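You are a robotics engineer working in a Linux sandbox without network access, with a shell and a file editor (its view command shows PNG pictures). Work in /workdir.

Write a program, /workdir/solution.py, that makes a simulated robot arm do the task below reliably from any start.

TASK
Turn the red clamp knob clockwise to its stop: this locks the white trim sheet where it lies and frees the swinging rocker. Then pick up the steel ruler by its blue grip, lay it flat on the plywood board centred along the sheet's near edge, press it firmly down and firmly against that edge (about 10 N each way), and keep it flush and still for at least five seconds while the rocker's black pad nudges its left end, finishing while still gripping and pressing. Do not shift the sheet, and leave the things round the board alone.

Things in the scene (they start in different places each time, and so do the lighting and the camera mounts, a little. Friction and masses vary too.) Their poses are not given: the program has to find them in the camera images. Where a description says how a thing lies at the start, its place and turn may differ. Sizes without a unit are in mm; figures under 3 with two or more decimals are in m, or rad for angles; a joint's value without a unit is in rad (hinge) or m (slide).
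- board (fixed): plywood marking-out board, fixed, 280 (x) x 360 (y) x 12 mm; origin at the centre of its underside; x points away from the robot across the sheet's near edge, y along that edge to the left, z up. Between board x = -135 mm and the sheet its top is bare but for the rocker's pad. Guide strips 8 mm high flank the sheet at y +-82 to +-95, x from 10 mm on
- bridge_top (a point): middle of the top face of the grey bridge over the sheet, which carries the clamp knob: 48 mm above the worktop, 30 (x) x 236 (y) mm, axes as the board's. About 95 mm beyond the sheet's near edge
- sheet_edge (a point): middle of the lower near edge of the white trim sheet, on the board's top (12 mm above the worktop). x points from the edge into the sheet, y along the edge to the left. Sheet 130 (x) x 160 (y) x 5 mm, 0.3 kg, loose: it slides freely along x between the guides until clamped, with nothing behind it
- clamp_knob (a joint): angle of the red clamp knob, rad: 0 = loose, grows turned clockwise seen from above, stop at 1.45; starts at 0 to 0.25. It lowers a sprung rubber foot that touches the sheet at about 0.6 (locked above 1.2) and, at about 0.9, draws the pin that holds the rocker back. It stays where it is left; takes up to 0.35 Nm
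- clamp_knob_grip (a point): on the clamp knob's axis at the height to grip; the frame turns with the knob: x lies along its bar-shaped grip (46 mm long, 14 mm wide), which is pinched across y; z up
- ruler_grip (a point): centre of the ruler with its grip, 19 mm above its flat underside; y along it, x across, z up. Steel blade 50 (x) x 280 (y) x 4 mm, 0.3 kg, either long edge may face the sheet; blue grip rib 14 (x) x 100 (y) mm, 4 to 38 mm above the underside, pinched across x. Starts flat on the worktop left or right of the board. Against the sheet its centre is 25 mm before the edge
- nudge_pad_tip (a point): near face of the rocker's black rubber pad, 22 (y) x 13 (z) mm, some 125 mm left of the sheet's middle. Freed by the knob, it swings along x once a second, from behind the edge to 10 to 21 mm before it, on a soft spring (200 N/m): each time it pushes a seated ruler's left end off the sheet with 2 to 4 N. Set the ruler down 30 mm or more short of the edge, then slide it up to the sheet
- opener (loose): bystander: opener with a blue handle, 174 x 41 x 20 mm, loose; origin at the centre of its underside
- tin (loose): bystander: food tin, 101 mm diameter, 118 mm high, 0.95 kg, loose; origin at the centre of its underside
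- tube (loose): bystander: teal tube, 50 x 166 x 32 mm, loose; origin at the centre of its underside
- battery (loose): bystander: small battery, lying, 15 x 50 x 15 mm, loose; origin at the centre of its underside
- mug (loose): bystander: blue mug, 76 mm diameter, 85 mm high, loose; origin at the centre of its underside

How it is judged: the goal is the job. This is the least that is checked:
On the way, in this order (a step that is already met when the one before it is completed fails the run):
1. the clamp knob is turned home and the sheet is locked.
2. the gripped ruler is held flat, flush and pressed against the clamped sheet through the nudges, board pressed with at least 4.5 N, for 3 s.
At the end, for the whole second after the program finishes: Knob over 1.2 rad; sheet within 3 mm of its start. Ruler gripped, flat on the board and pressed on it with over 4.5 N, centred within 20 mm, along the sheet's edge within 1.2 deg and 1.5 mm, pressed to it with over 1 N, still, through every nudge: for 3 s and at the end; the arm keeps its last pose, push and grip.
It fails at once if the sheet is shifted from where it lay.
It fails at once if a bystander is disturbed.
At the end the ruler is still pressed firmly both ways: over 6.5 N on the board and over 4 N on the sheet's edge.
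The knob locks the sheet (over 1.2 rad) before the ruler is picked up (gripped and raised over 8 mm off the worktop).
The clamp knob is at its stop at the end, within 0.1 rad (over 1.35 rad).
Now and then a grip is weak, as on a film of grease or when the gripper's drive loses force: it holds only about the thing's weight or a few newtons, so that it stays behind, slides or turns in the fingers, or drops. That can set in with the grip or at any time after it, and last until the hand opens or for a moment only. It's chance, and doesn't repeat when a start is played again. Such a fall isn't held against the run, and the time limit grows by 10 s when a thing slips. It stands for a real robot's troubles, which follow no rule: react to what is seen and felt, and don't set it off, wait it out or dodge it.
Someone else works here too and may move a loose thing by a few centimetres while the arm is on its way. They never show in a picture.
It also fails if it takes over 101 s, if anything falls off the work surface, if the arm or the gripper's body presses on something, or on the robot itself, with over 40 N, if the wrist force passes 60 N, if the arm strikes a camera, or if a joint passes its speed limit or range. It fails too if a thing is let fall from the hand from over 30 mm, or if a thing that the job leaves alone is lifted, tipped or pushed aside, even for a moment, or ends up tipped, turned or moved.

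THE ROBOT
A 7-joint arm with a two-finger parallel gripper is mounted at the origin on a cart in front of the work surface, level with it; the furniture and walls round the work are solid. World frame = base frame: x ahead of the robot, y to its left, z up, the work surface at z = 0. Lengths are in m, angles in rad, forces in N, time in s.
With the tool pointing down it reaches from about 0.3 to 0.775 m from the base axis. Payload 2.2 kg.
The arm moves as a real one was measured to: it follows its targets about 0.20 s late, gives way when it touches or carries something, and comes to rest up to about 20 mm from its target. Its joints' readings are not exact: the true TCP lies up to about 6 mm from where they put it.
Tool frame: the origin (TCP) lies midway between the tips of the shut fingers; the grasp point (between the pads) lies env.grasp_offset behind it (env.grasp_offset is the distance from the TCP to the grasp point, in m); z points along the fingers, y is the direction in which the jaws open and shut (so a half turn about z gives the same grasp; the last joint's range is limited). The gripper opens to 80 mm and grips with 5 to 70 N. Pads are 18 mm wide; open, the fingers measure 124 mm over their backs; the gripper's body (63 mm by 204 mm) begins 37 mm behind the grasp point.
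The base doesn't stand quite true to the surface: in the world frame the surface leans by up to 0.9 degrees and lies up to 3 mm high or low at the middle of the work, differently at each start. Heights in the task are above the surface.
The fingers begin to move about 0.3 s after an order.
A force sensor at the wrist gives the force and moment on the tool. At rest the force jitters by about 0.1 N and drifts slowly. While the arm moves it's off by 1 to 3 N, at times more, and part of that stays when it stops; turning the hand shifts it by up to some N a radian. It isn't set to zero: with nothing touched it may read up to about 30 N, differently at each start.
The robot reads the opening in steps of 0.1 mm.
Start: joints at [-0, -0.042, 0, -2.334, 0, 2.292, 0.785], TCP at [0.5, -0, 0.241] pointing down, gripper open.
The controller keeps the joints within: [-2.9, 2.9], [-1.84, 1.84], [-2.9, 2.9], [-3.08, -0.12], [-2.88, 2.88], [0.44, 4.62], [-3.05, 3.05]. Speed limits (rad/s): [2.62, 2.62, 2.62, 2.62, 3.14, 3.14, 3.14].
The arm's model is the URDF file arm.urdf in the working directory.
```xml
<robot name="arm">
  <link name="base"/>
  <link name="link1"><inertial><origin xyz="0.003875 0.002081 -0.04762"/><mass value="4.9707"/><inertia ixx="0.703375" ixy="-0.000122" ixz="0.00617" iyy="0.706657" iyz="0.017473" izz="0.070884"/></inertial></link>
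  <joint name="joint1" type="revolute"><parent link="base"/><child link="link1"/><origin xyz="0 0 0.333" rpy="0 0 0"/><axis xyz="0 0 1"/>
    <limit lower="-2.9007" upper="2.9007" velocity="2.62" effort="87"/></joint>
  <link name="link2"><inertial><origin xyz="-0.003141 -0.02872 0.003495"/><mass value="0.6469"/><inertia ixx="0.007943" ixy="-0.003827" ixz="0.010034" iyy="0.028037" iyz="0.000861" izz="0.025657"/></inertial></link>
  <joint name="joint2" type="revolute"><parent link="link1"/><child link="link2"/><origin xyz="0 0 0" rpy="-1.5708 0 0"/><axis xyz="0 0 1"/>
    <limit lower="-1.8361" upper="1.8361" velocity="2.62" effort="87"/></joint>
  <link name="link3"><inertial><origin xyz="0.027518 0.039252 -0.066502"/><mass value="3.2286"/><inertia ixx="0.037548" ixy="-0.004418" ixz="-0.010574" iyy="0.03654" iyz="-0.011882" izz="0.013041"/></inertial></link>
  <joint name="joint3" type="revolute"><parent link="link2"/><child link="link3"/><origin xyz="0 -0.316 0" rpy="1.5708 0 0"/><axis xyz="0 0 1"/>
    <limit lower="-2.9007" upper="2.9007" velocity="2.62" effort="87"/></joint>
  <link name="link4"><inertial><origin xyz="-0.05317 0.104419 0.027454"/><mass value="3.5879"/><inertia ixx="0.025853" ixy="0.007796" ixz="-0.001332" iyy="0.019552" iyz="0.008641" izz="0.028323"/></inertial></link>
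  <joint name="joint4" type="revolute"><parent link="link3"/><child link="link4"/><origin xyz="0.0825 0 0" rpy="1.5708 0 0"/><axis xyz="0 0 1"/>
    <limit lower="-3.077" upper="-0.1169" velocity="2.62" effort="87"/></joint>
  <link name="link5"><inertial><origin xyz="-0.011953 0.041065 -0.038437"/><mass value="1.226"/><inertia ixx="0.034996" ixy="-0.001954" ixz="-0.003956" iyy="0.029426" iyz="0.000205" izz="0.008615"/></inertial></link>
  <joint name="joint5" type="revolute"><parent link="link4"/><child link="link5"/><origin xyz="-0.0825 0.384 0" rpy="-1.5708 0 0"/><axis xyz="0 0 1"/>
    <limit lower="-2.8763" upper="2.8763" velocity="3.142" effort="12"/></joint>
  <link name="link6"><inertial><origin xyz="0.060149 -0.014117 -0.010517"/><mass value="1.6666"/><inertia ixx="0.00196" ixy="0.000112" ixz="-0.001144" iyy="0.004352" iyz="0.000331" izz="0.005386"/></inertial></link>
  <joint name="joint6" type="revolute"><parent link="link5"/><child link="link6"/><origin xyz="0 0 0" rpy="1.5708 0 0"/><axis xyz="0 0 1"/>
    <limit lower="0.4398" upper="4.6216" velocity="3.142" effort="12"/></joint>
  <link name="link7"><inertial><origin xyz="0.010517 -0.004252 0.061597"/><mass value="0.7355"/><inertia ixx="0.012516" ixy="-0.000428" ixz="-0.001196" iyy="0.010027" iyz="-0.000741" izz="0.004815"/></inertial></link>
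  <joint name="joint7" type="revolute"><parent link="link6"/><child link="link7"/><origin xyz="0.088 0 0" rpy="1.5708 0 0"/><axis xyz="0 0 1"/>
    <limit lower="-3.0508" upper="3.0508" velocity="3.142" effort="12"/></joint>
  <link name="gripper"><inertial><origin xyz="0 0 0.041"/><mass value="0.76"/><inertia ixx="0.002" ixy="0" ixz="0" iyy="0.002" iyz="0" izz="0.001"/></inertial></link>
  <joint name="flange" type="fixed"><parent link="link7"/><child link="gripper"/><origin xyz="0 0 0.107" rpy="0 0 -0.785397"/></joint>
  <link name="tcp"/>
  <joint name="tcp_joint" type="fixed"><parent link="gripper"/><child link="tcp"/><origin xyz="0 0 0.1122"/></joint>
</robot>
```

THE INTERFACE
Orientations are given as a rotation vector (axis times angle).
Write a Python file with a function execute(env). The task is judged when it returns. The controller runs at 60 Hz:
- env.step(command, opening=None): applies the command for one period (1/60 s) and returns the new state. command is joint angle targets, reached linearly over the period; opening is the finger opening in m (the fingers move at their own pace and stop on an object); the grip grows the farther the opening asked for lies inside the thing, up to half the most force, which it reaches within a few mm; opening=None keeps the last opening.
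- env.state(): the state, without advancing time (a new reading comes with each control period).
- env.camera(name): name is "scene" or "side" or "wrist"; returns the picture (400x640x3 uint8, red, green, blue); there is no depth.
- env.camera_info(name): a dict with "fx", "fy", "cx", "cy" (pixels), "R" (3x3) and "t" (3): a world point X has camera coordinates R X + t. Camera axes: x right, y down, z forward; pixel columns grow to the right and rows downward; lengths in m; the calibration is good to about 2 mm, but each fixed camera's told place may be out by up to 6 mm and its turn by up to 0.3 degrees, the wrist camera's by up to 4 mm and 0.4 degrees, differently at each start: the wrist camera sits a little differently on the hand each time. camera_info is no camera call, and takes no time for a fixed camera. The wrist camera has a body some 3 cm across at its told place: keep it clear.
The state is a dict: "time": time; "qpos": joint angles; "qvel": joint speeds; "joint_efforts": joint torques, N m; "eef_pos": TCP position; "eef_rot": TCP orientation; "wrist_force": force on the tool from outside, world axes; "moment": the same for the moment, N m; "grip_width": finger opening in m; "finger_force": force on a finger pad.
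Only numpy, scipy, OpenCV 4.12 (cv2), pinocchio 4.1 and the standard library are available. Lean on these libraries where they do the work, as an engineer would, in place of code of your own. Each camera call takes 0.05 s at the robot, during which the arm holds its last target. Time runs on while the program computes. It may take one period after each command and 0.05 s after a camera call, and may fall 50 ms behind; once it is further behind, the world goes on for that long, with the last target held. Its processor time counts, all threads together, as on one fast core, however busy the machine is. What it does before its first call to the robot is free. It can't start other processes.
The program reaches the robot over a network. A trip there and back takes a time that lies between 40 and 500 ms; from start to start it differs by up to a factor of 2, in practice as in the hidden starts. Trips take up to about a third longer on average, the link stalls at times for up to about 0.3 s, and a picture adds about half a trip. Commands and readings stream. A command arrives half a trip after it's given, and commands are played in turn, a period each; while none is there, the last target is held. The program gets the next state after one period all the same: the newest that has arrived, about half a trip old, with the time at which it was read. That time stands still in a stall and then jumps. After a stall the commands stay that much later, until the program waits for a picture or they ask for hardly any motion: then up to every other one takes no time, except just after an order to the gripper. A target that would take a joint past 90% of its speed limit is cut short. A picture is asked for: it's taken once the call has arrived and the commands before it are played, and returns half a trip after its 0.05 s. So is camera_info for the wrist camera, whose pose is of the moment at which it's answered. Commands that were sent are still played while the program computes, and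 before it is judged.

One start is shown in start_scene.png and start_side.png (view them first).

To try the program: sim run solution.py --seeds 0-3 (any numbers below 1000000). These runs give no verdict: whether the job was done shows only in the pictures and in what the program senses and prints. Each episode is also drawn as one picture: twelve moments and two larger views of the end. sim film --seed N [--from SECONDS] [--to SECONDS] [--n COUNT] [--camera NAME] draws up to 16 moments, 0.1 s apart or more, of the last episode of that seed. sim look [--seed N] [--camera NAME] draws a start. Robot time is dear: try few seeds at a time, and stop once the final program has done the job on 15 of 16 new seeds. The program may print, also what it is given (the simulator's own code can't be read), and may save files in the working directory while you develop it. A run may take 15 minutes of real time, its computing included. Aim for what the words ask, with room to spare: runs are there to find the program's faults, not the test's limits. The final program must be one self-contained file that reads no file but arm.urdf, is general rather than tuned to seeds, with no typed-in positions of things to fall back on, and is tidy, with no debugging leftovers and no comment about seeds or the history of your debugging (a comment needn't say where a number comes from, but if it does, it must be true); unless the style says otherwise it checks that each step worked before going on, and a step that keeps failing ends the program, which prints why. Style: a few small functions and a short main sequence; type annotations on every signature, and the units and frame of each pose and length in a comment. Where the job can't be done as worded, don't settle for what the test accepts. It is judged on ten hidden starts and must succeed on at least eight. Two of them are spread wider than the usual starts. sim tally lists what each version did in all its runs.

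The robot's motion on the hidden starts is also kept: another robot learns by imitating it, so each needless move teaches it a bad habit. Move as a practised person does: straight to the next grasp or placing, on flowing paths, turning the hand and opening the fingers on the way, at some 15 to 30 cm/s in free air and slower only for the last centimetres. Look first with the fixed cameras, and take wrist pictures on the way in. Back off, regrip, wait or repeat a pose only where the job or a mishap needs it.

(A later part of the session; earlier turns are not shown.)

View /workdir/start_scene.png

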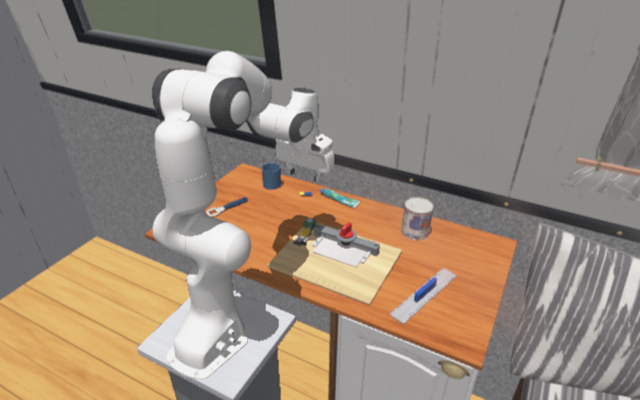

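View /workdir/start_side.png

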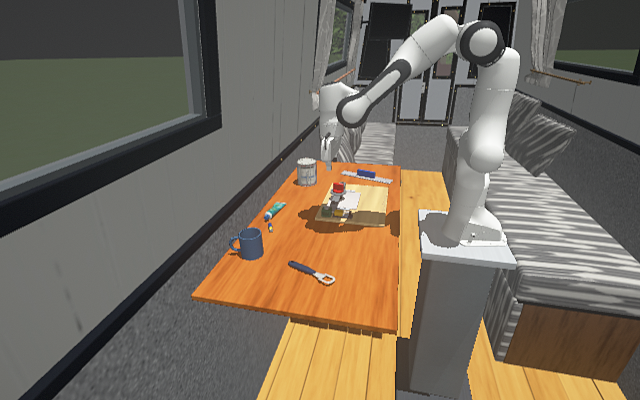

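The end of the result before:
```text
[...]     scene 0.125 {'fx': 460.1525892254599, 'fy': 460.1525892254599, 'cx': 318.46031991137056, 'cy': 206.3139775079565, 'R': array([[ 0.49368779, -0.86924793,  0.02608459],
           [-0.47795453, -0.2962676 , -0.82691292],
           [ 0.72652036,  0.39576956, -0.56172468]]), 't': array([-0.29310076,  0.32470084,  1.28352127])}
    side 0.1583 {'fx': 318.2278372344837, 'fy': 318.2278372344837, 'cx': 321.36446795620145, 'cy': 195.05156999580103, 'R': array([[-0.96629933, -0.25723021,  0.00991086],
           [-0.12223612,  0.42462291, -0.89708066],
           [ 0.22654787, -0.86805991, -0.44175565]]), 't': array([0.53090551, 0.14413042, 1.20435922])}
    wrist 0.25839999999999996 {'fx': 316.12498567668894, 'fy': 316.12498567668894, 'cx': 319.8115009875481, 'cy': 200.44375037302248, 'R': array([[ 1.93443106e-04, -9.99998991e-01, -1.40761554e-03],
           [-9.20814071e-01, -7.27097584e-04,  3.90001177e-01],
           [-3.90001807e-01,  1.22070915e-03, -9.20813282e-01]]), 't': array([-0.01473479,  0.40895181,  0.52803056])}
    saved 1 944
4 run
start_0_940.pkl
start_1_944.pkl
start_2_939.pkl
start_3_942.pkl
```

```bash
cd /workdir; cd data; mv start_3_942.pkl s0.pkl; mv start_0_940.pkl s1.pkl; mv start_2_939.pkl s2.pkl; mv start_1_944.pkl s3.pkl; cd ..
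cat > dev/probe0.py <<'E'
import numpy as np, pickle, os
def execute(env):
    d={}
    for c in ("scene","side","wrist"):
        d[c]=(env.camera(c),env.camera_info(c))
    d['s']=env.state()
    pickle.dump(d,open(f'/workdir/data/tmp_{os.getpid()}.pkl','wb'))
    print(f'FILE data/tmp_{os.getpid()}.pkl')
E
cat > dev/run.sh <<'E'
#!/bin/bash
# usage: run.sh prog seeds prefix ; renames saved files by seed
cd /workdir
sim run $1 --seeds $2 > data/last.log 2>&1
awk -v p=$3 '/^seed /{s=$2; sub(":","",s)} /FILE /{system("mv " $2 " data/" p s ".pkl")}' data/last.log
cat data/last.log
E
chmod +x dev/run.sh; dev/run.sh dev/probe0.py 4-11 s | grep seed
cat > dev/mont.py <<'E'
import pickle,cv2,numpy as np,sys
for cam in ('wrist','scene','side'):
    ims=[pickle.load(open(f'data/s{i}.pkl','rb'))[cam][0] for i in range(12)]
    m=np.vstack([np.hstack(ims[i*3:i*3+3]) for i in range(4)])
    cv2.imwrite(f'pics/m_{cam}.png',m[:,:,::-1])
E
python dev/mont.py
```

View /workdir/pics/m_wrist.png

View /workdir/pics/m_scene.png

View /workdir/pics/m_side.png

```text
seed 4: ran (1.89 s)
seed 5: ran (2.29 s)
seed 6: ran (1.97 s)
seed 7: ran (1.92 s)
seed 8: ran (2.26 s)
seed 9: ran (1.9 s)
seed 10: ran (1.87 s)
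seed 11: ran (2.02 s)
```

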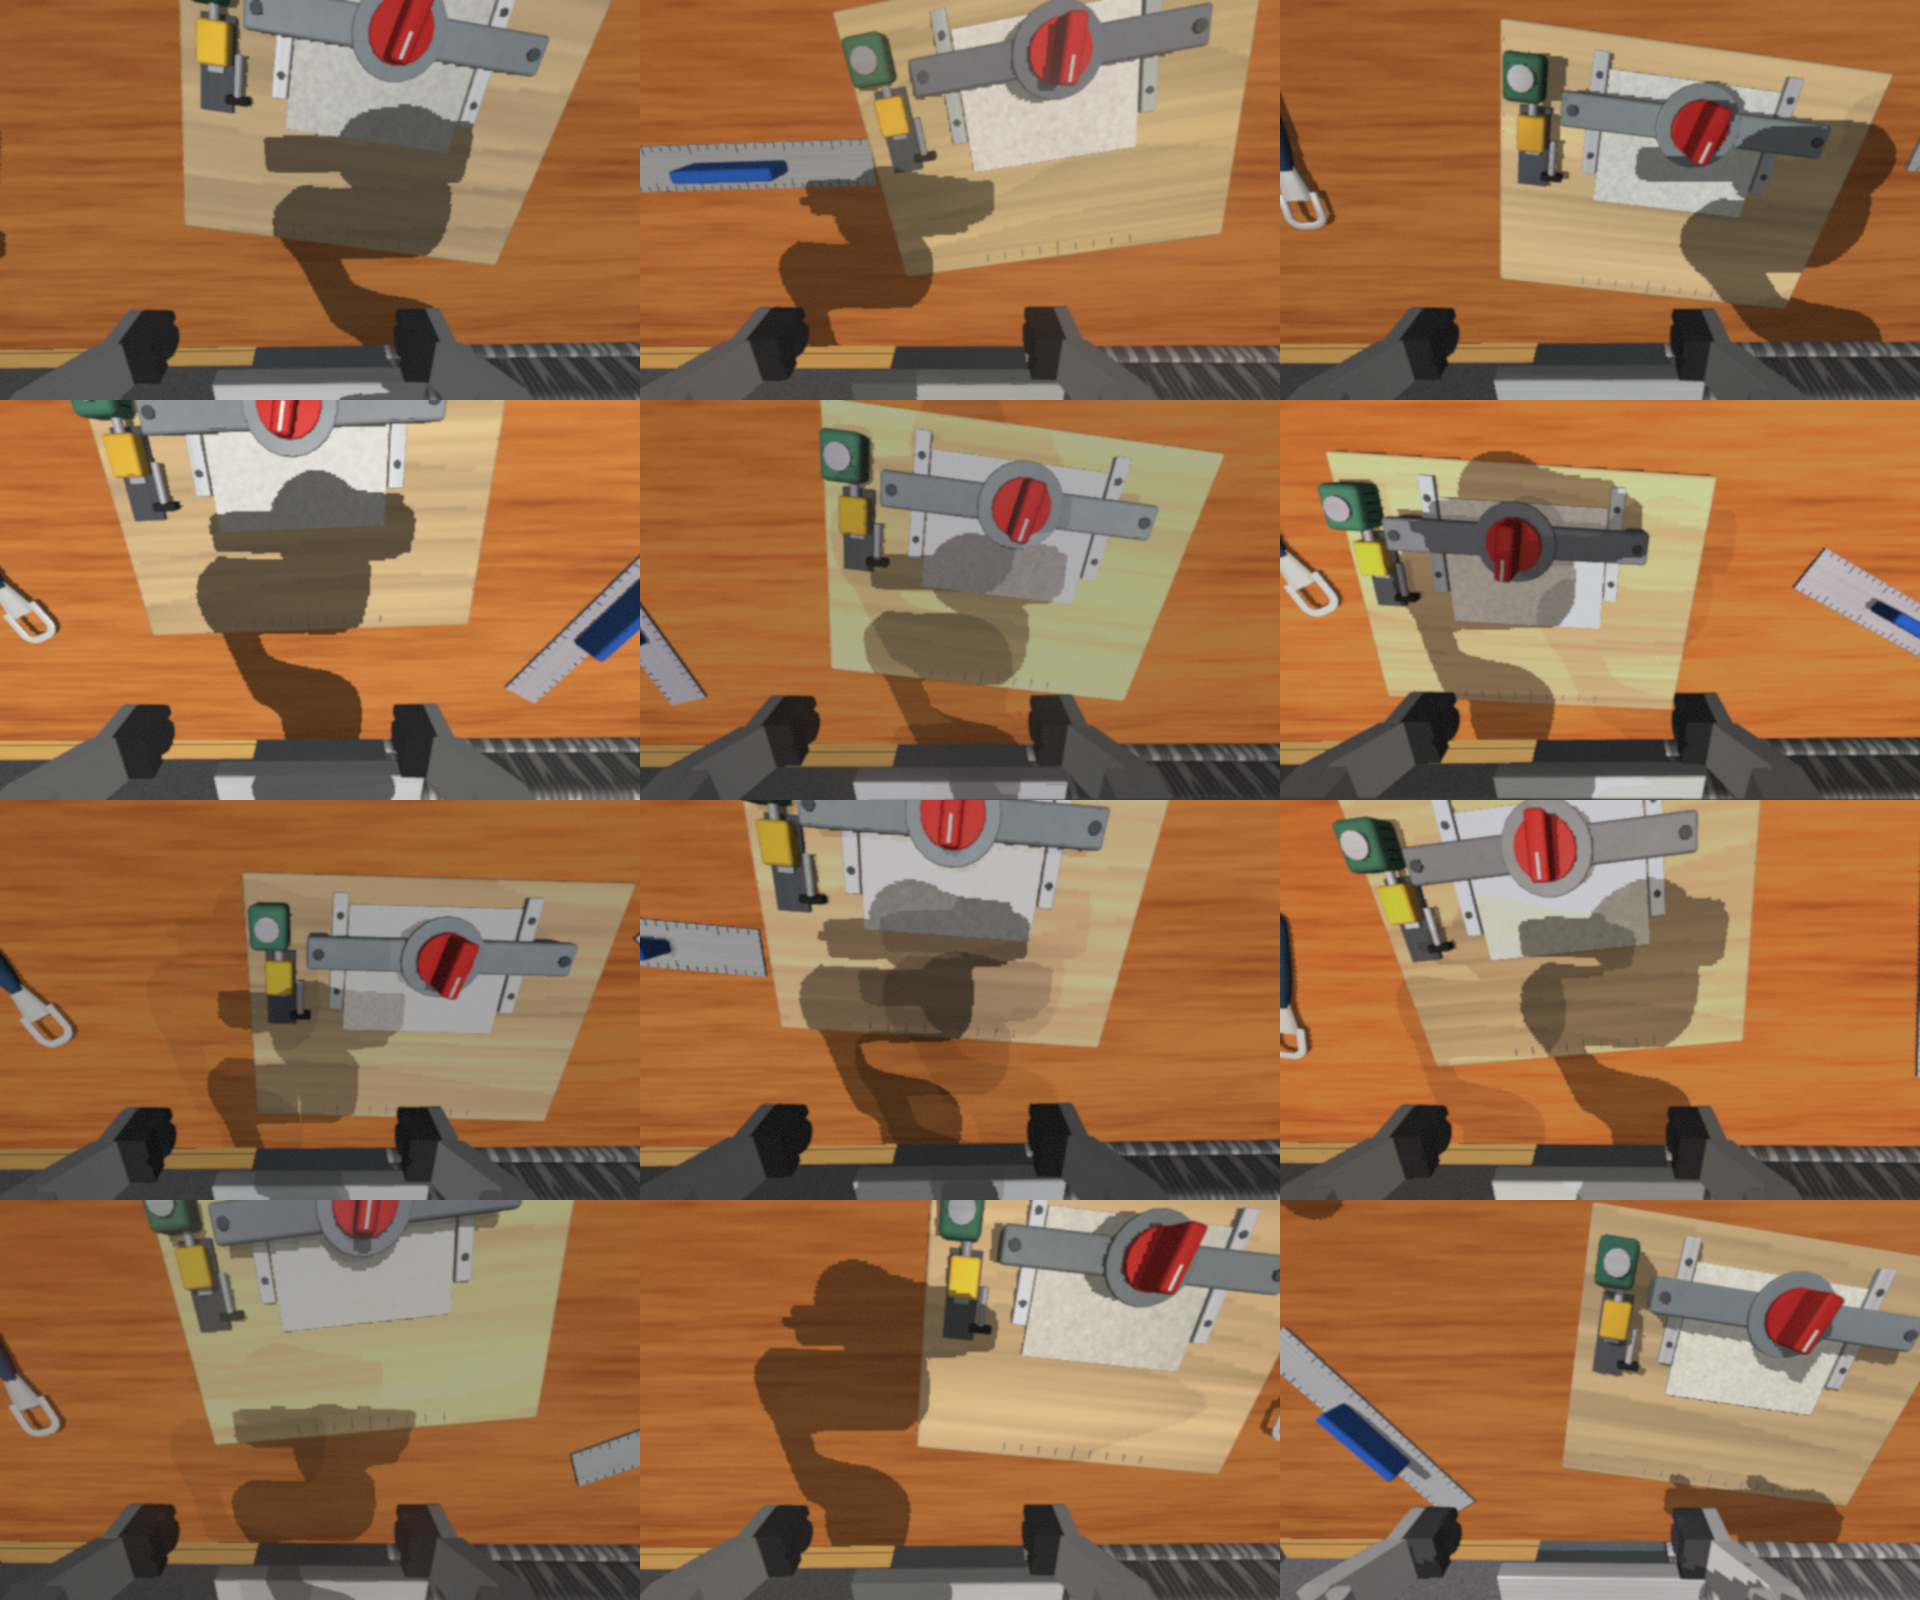

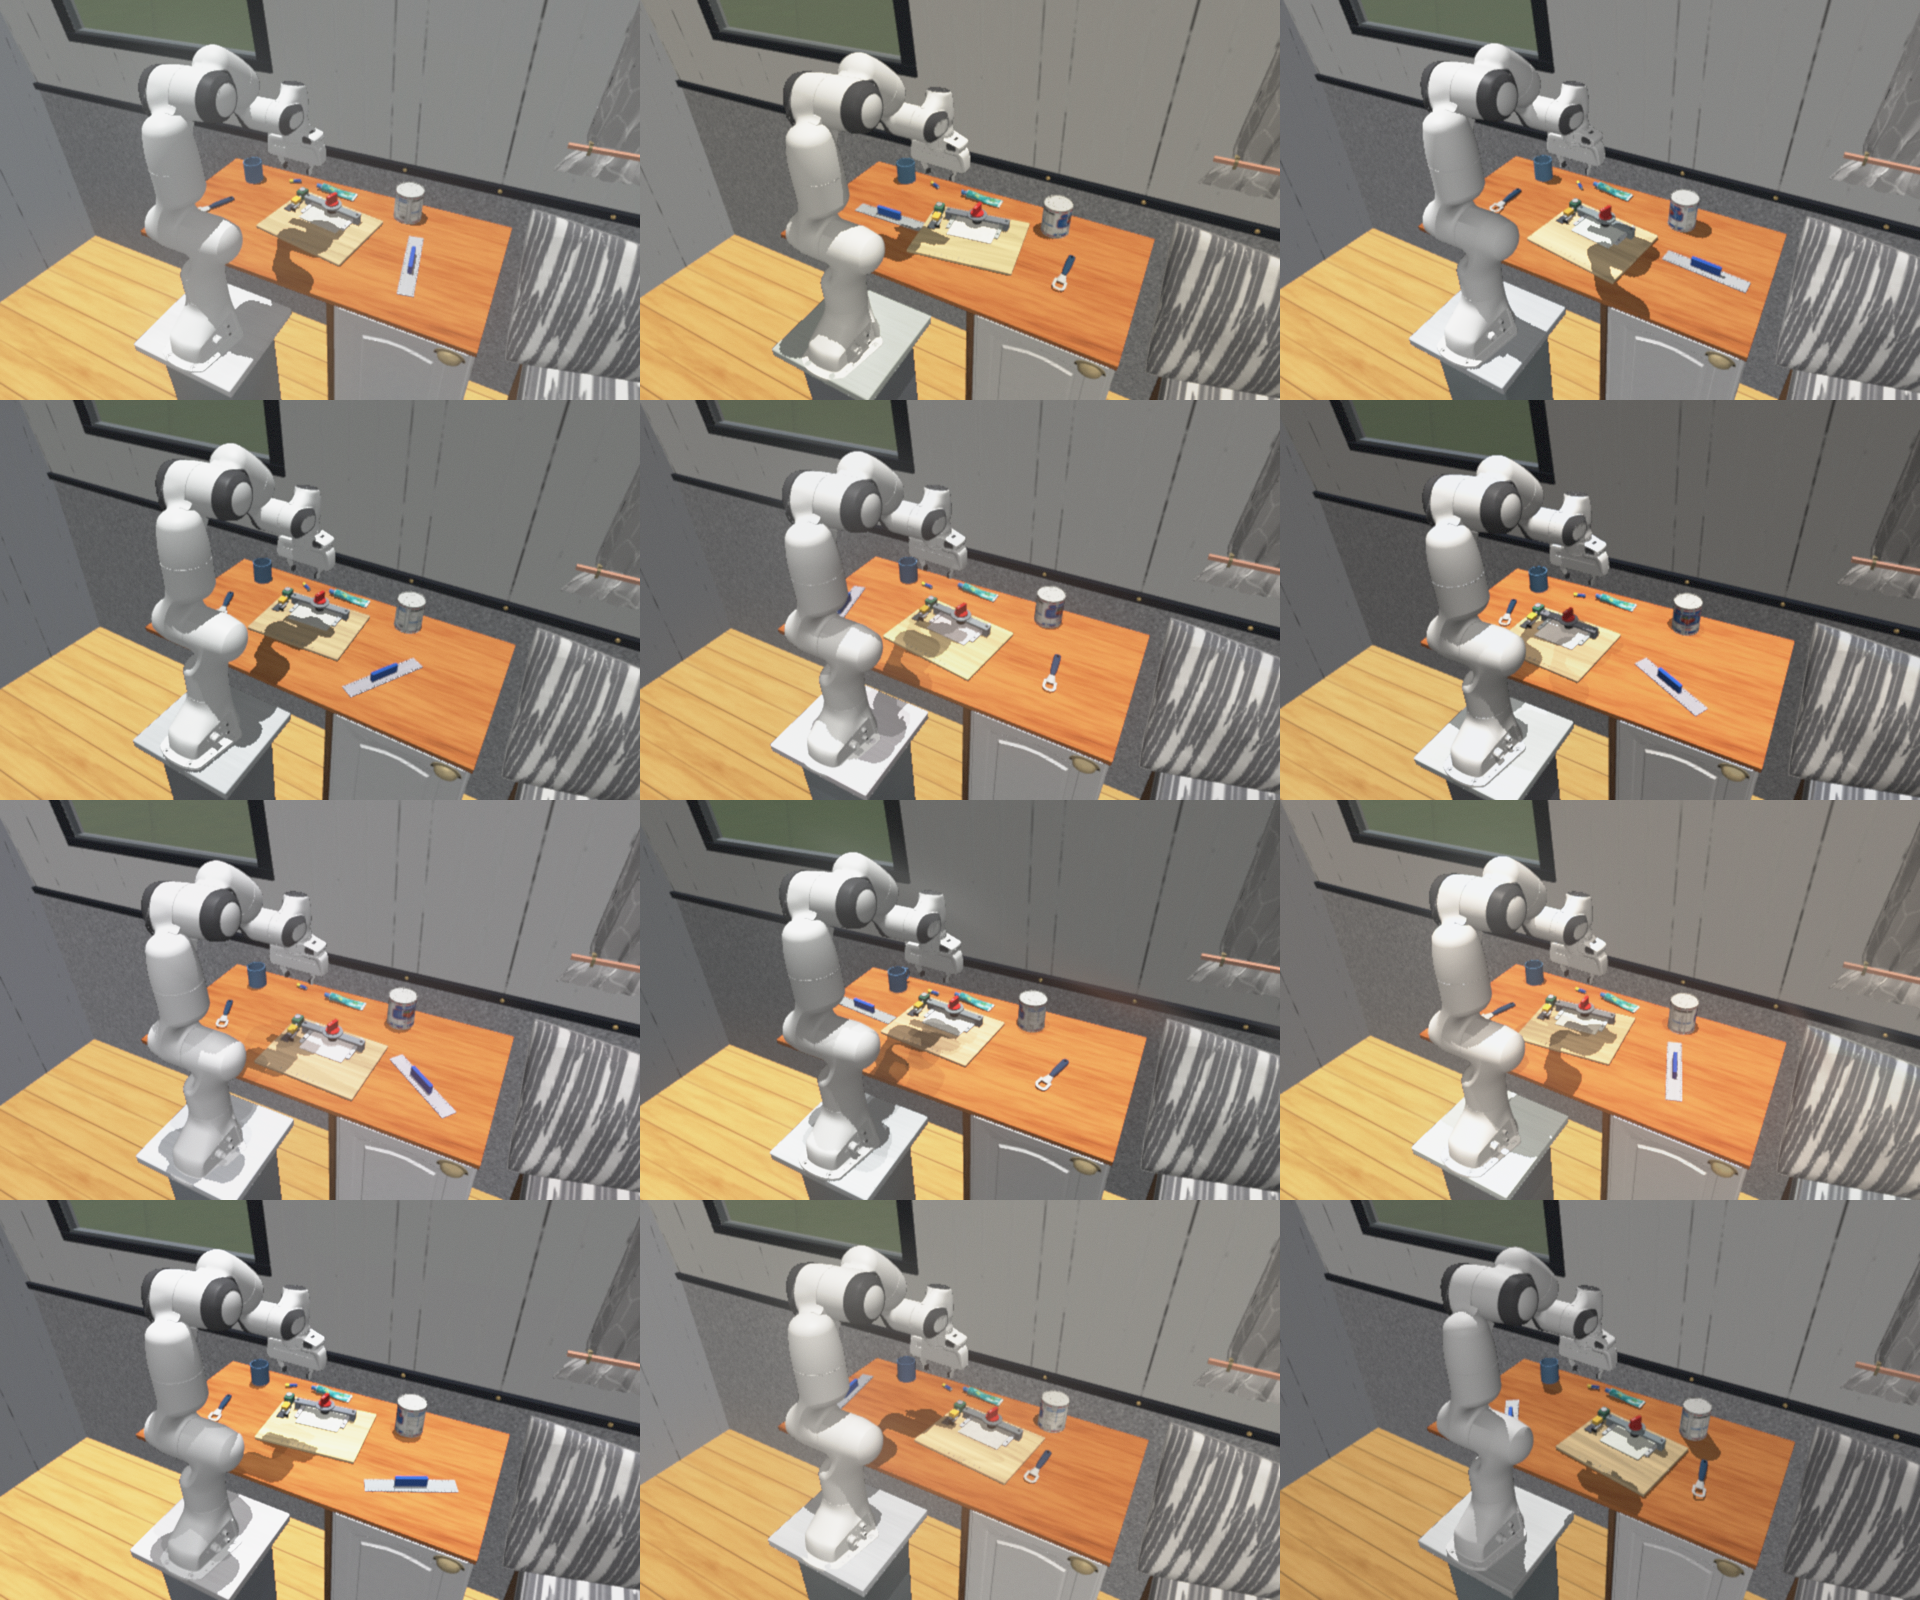

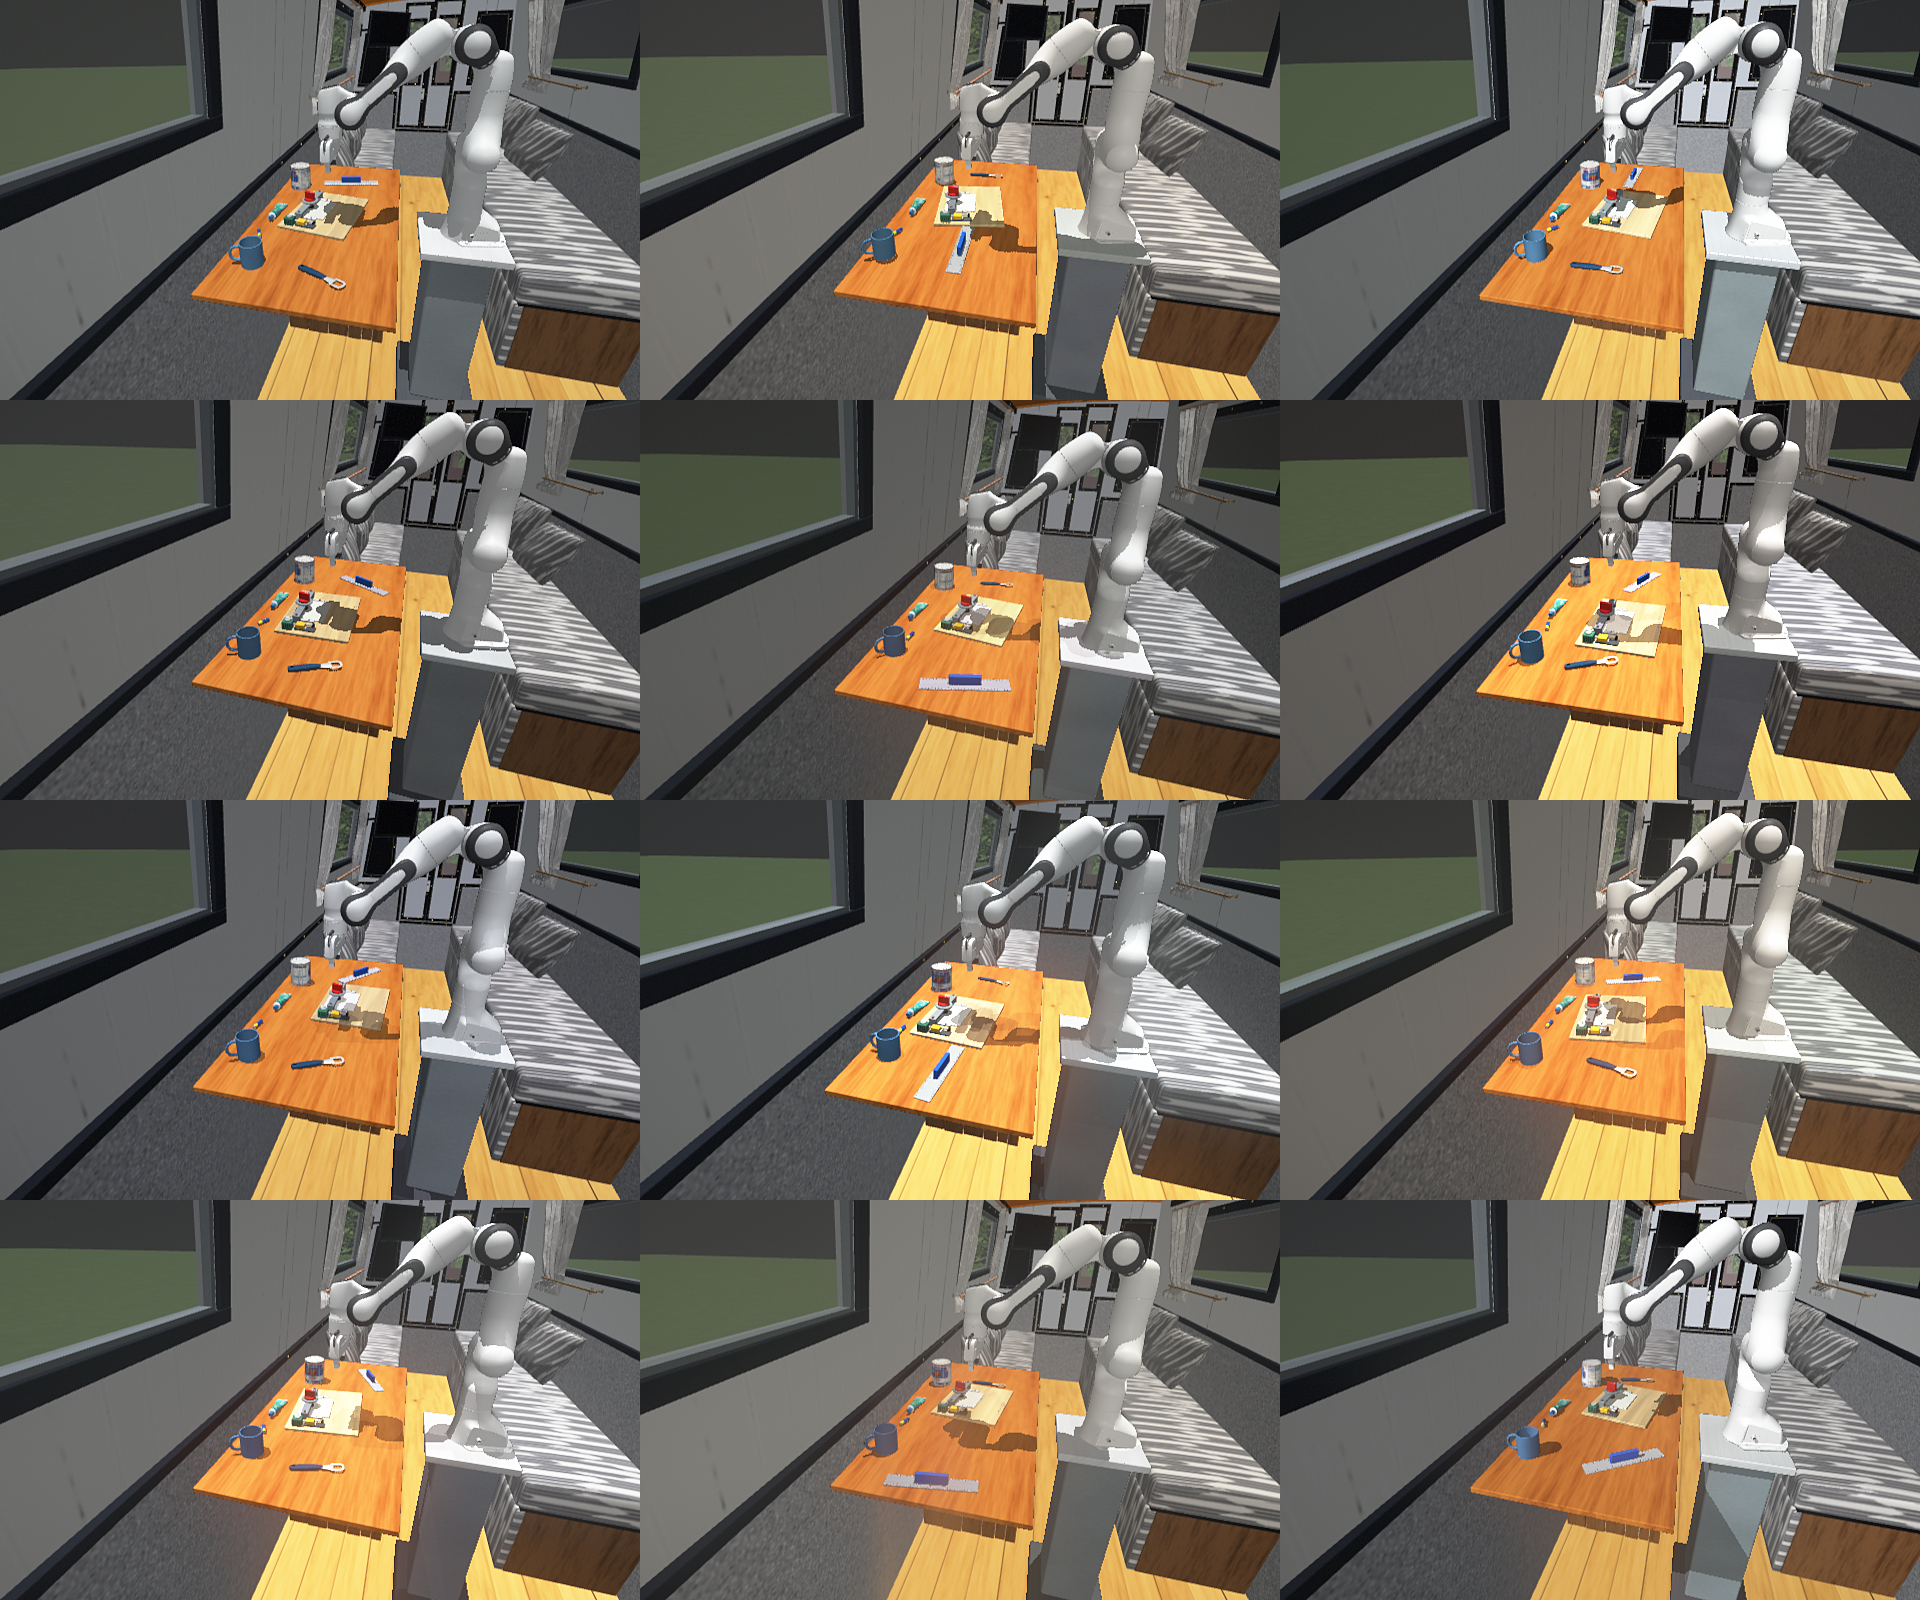

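```bash
cd /workdir; cat > dev/ortho.py <<'E'
import pickle,cv2,numpy as np
def ortho(img,c,z,x0=0.15,x1=0.9,y0=-0.65,y1=0.65,res=0.002):
    xs=np.arange(x1,x0,-res); ys=np.arange(y1,y0,-res)
    X,Y=np.meshgrid(xs,ys,indexing='ij'); P=np.stack([X,Y,np.full_like(X,z)],-1)@c['R'].T+c['t']
    return cv2.remap(img,(P[...,0]/P[...,2]*c['fx']+c['cx']).astype('f4'),(P[...,1]/P[...,2]*c['fy']+c['cy']).astype('f4'),cv2.INTER_LINEAR)
if __name__=='__main__':
    rows=[]
    for i in (1,5,10,11):
        d=pickle.load(open(f'data/s{i}.pkl','rb'))
        rows.append(np.hstack([ortho(*d[c],0.012) for c in ('scene','side','wrist')]))
    cv2.imwrite('pics/o.png',np.vstack(rows)[:,:,::-1])
    rows=[]
    for i in (2,5,10,11):
        d=pickle.load(open(f'data/s{i}.pkl','rb'))
        im=d['wrist'][0].astype('f4')+4
        f=[np.log(im[...,1]/im[...,0]),np.log(im[...,2]/im[...,0])]
        rows.append(np.hstack([cv2.applyColorMap(np.clip((a+1.6)*128,0,255).astype('u1'),cv2.COLORMAP_TURBO) for a in f]+[d['wrist'][0][:,:,::-1]]))
    cv2.imwrite('pics/c.png',np.vstack(rows))
E
python dev/ortho.py
```

View /workdir/pics/o.png

View /workdir/pics/c.png

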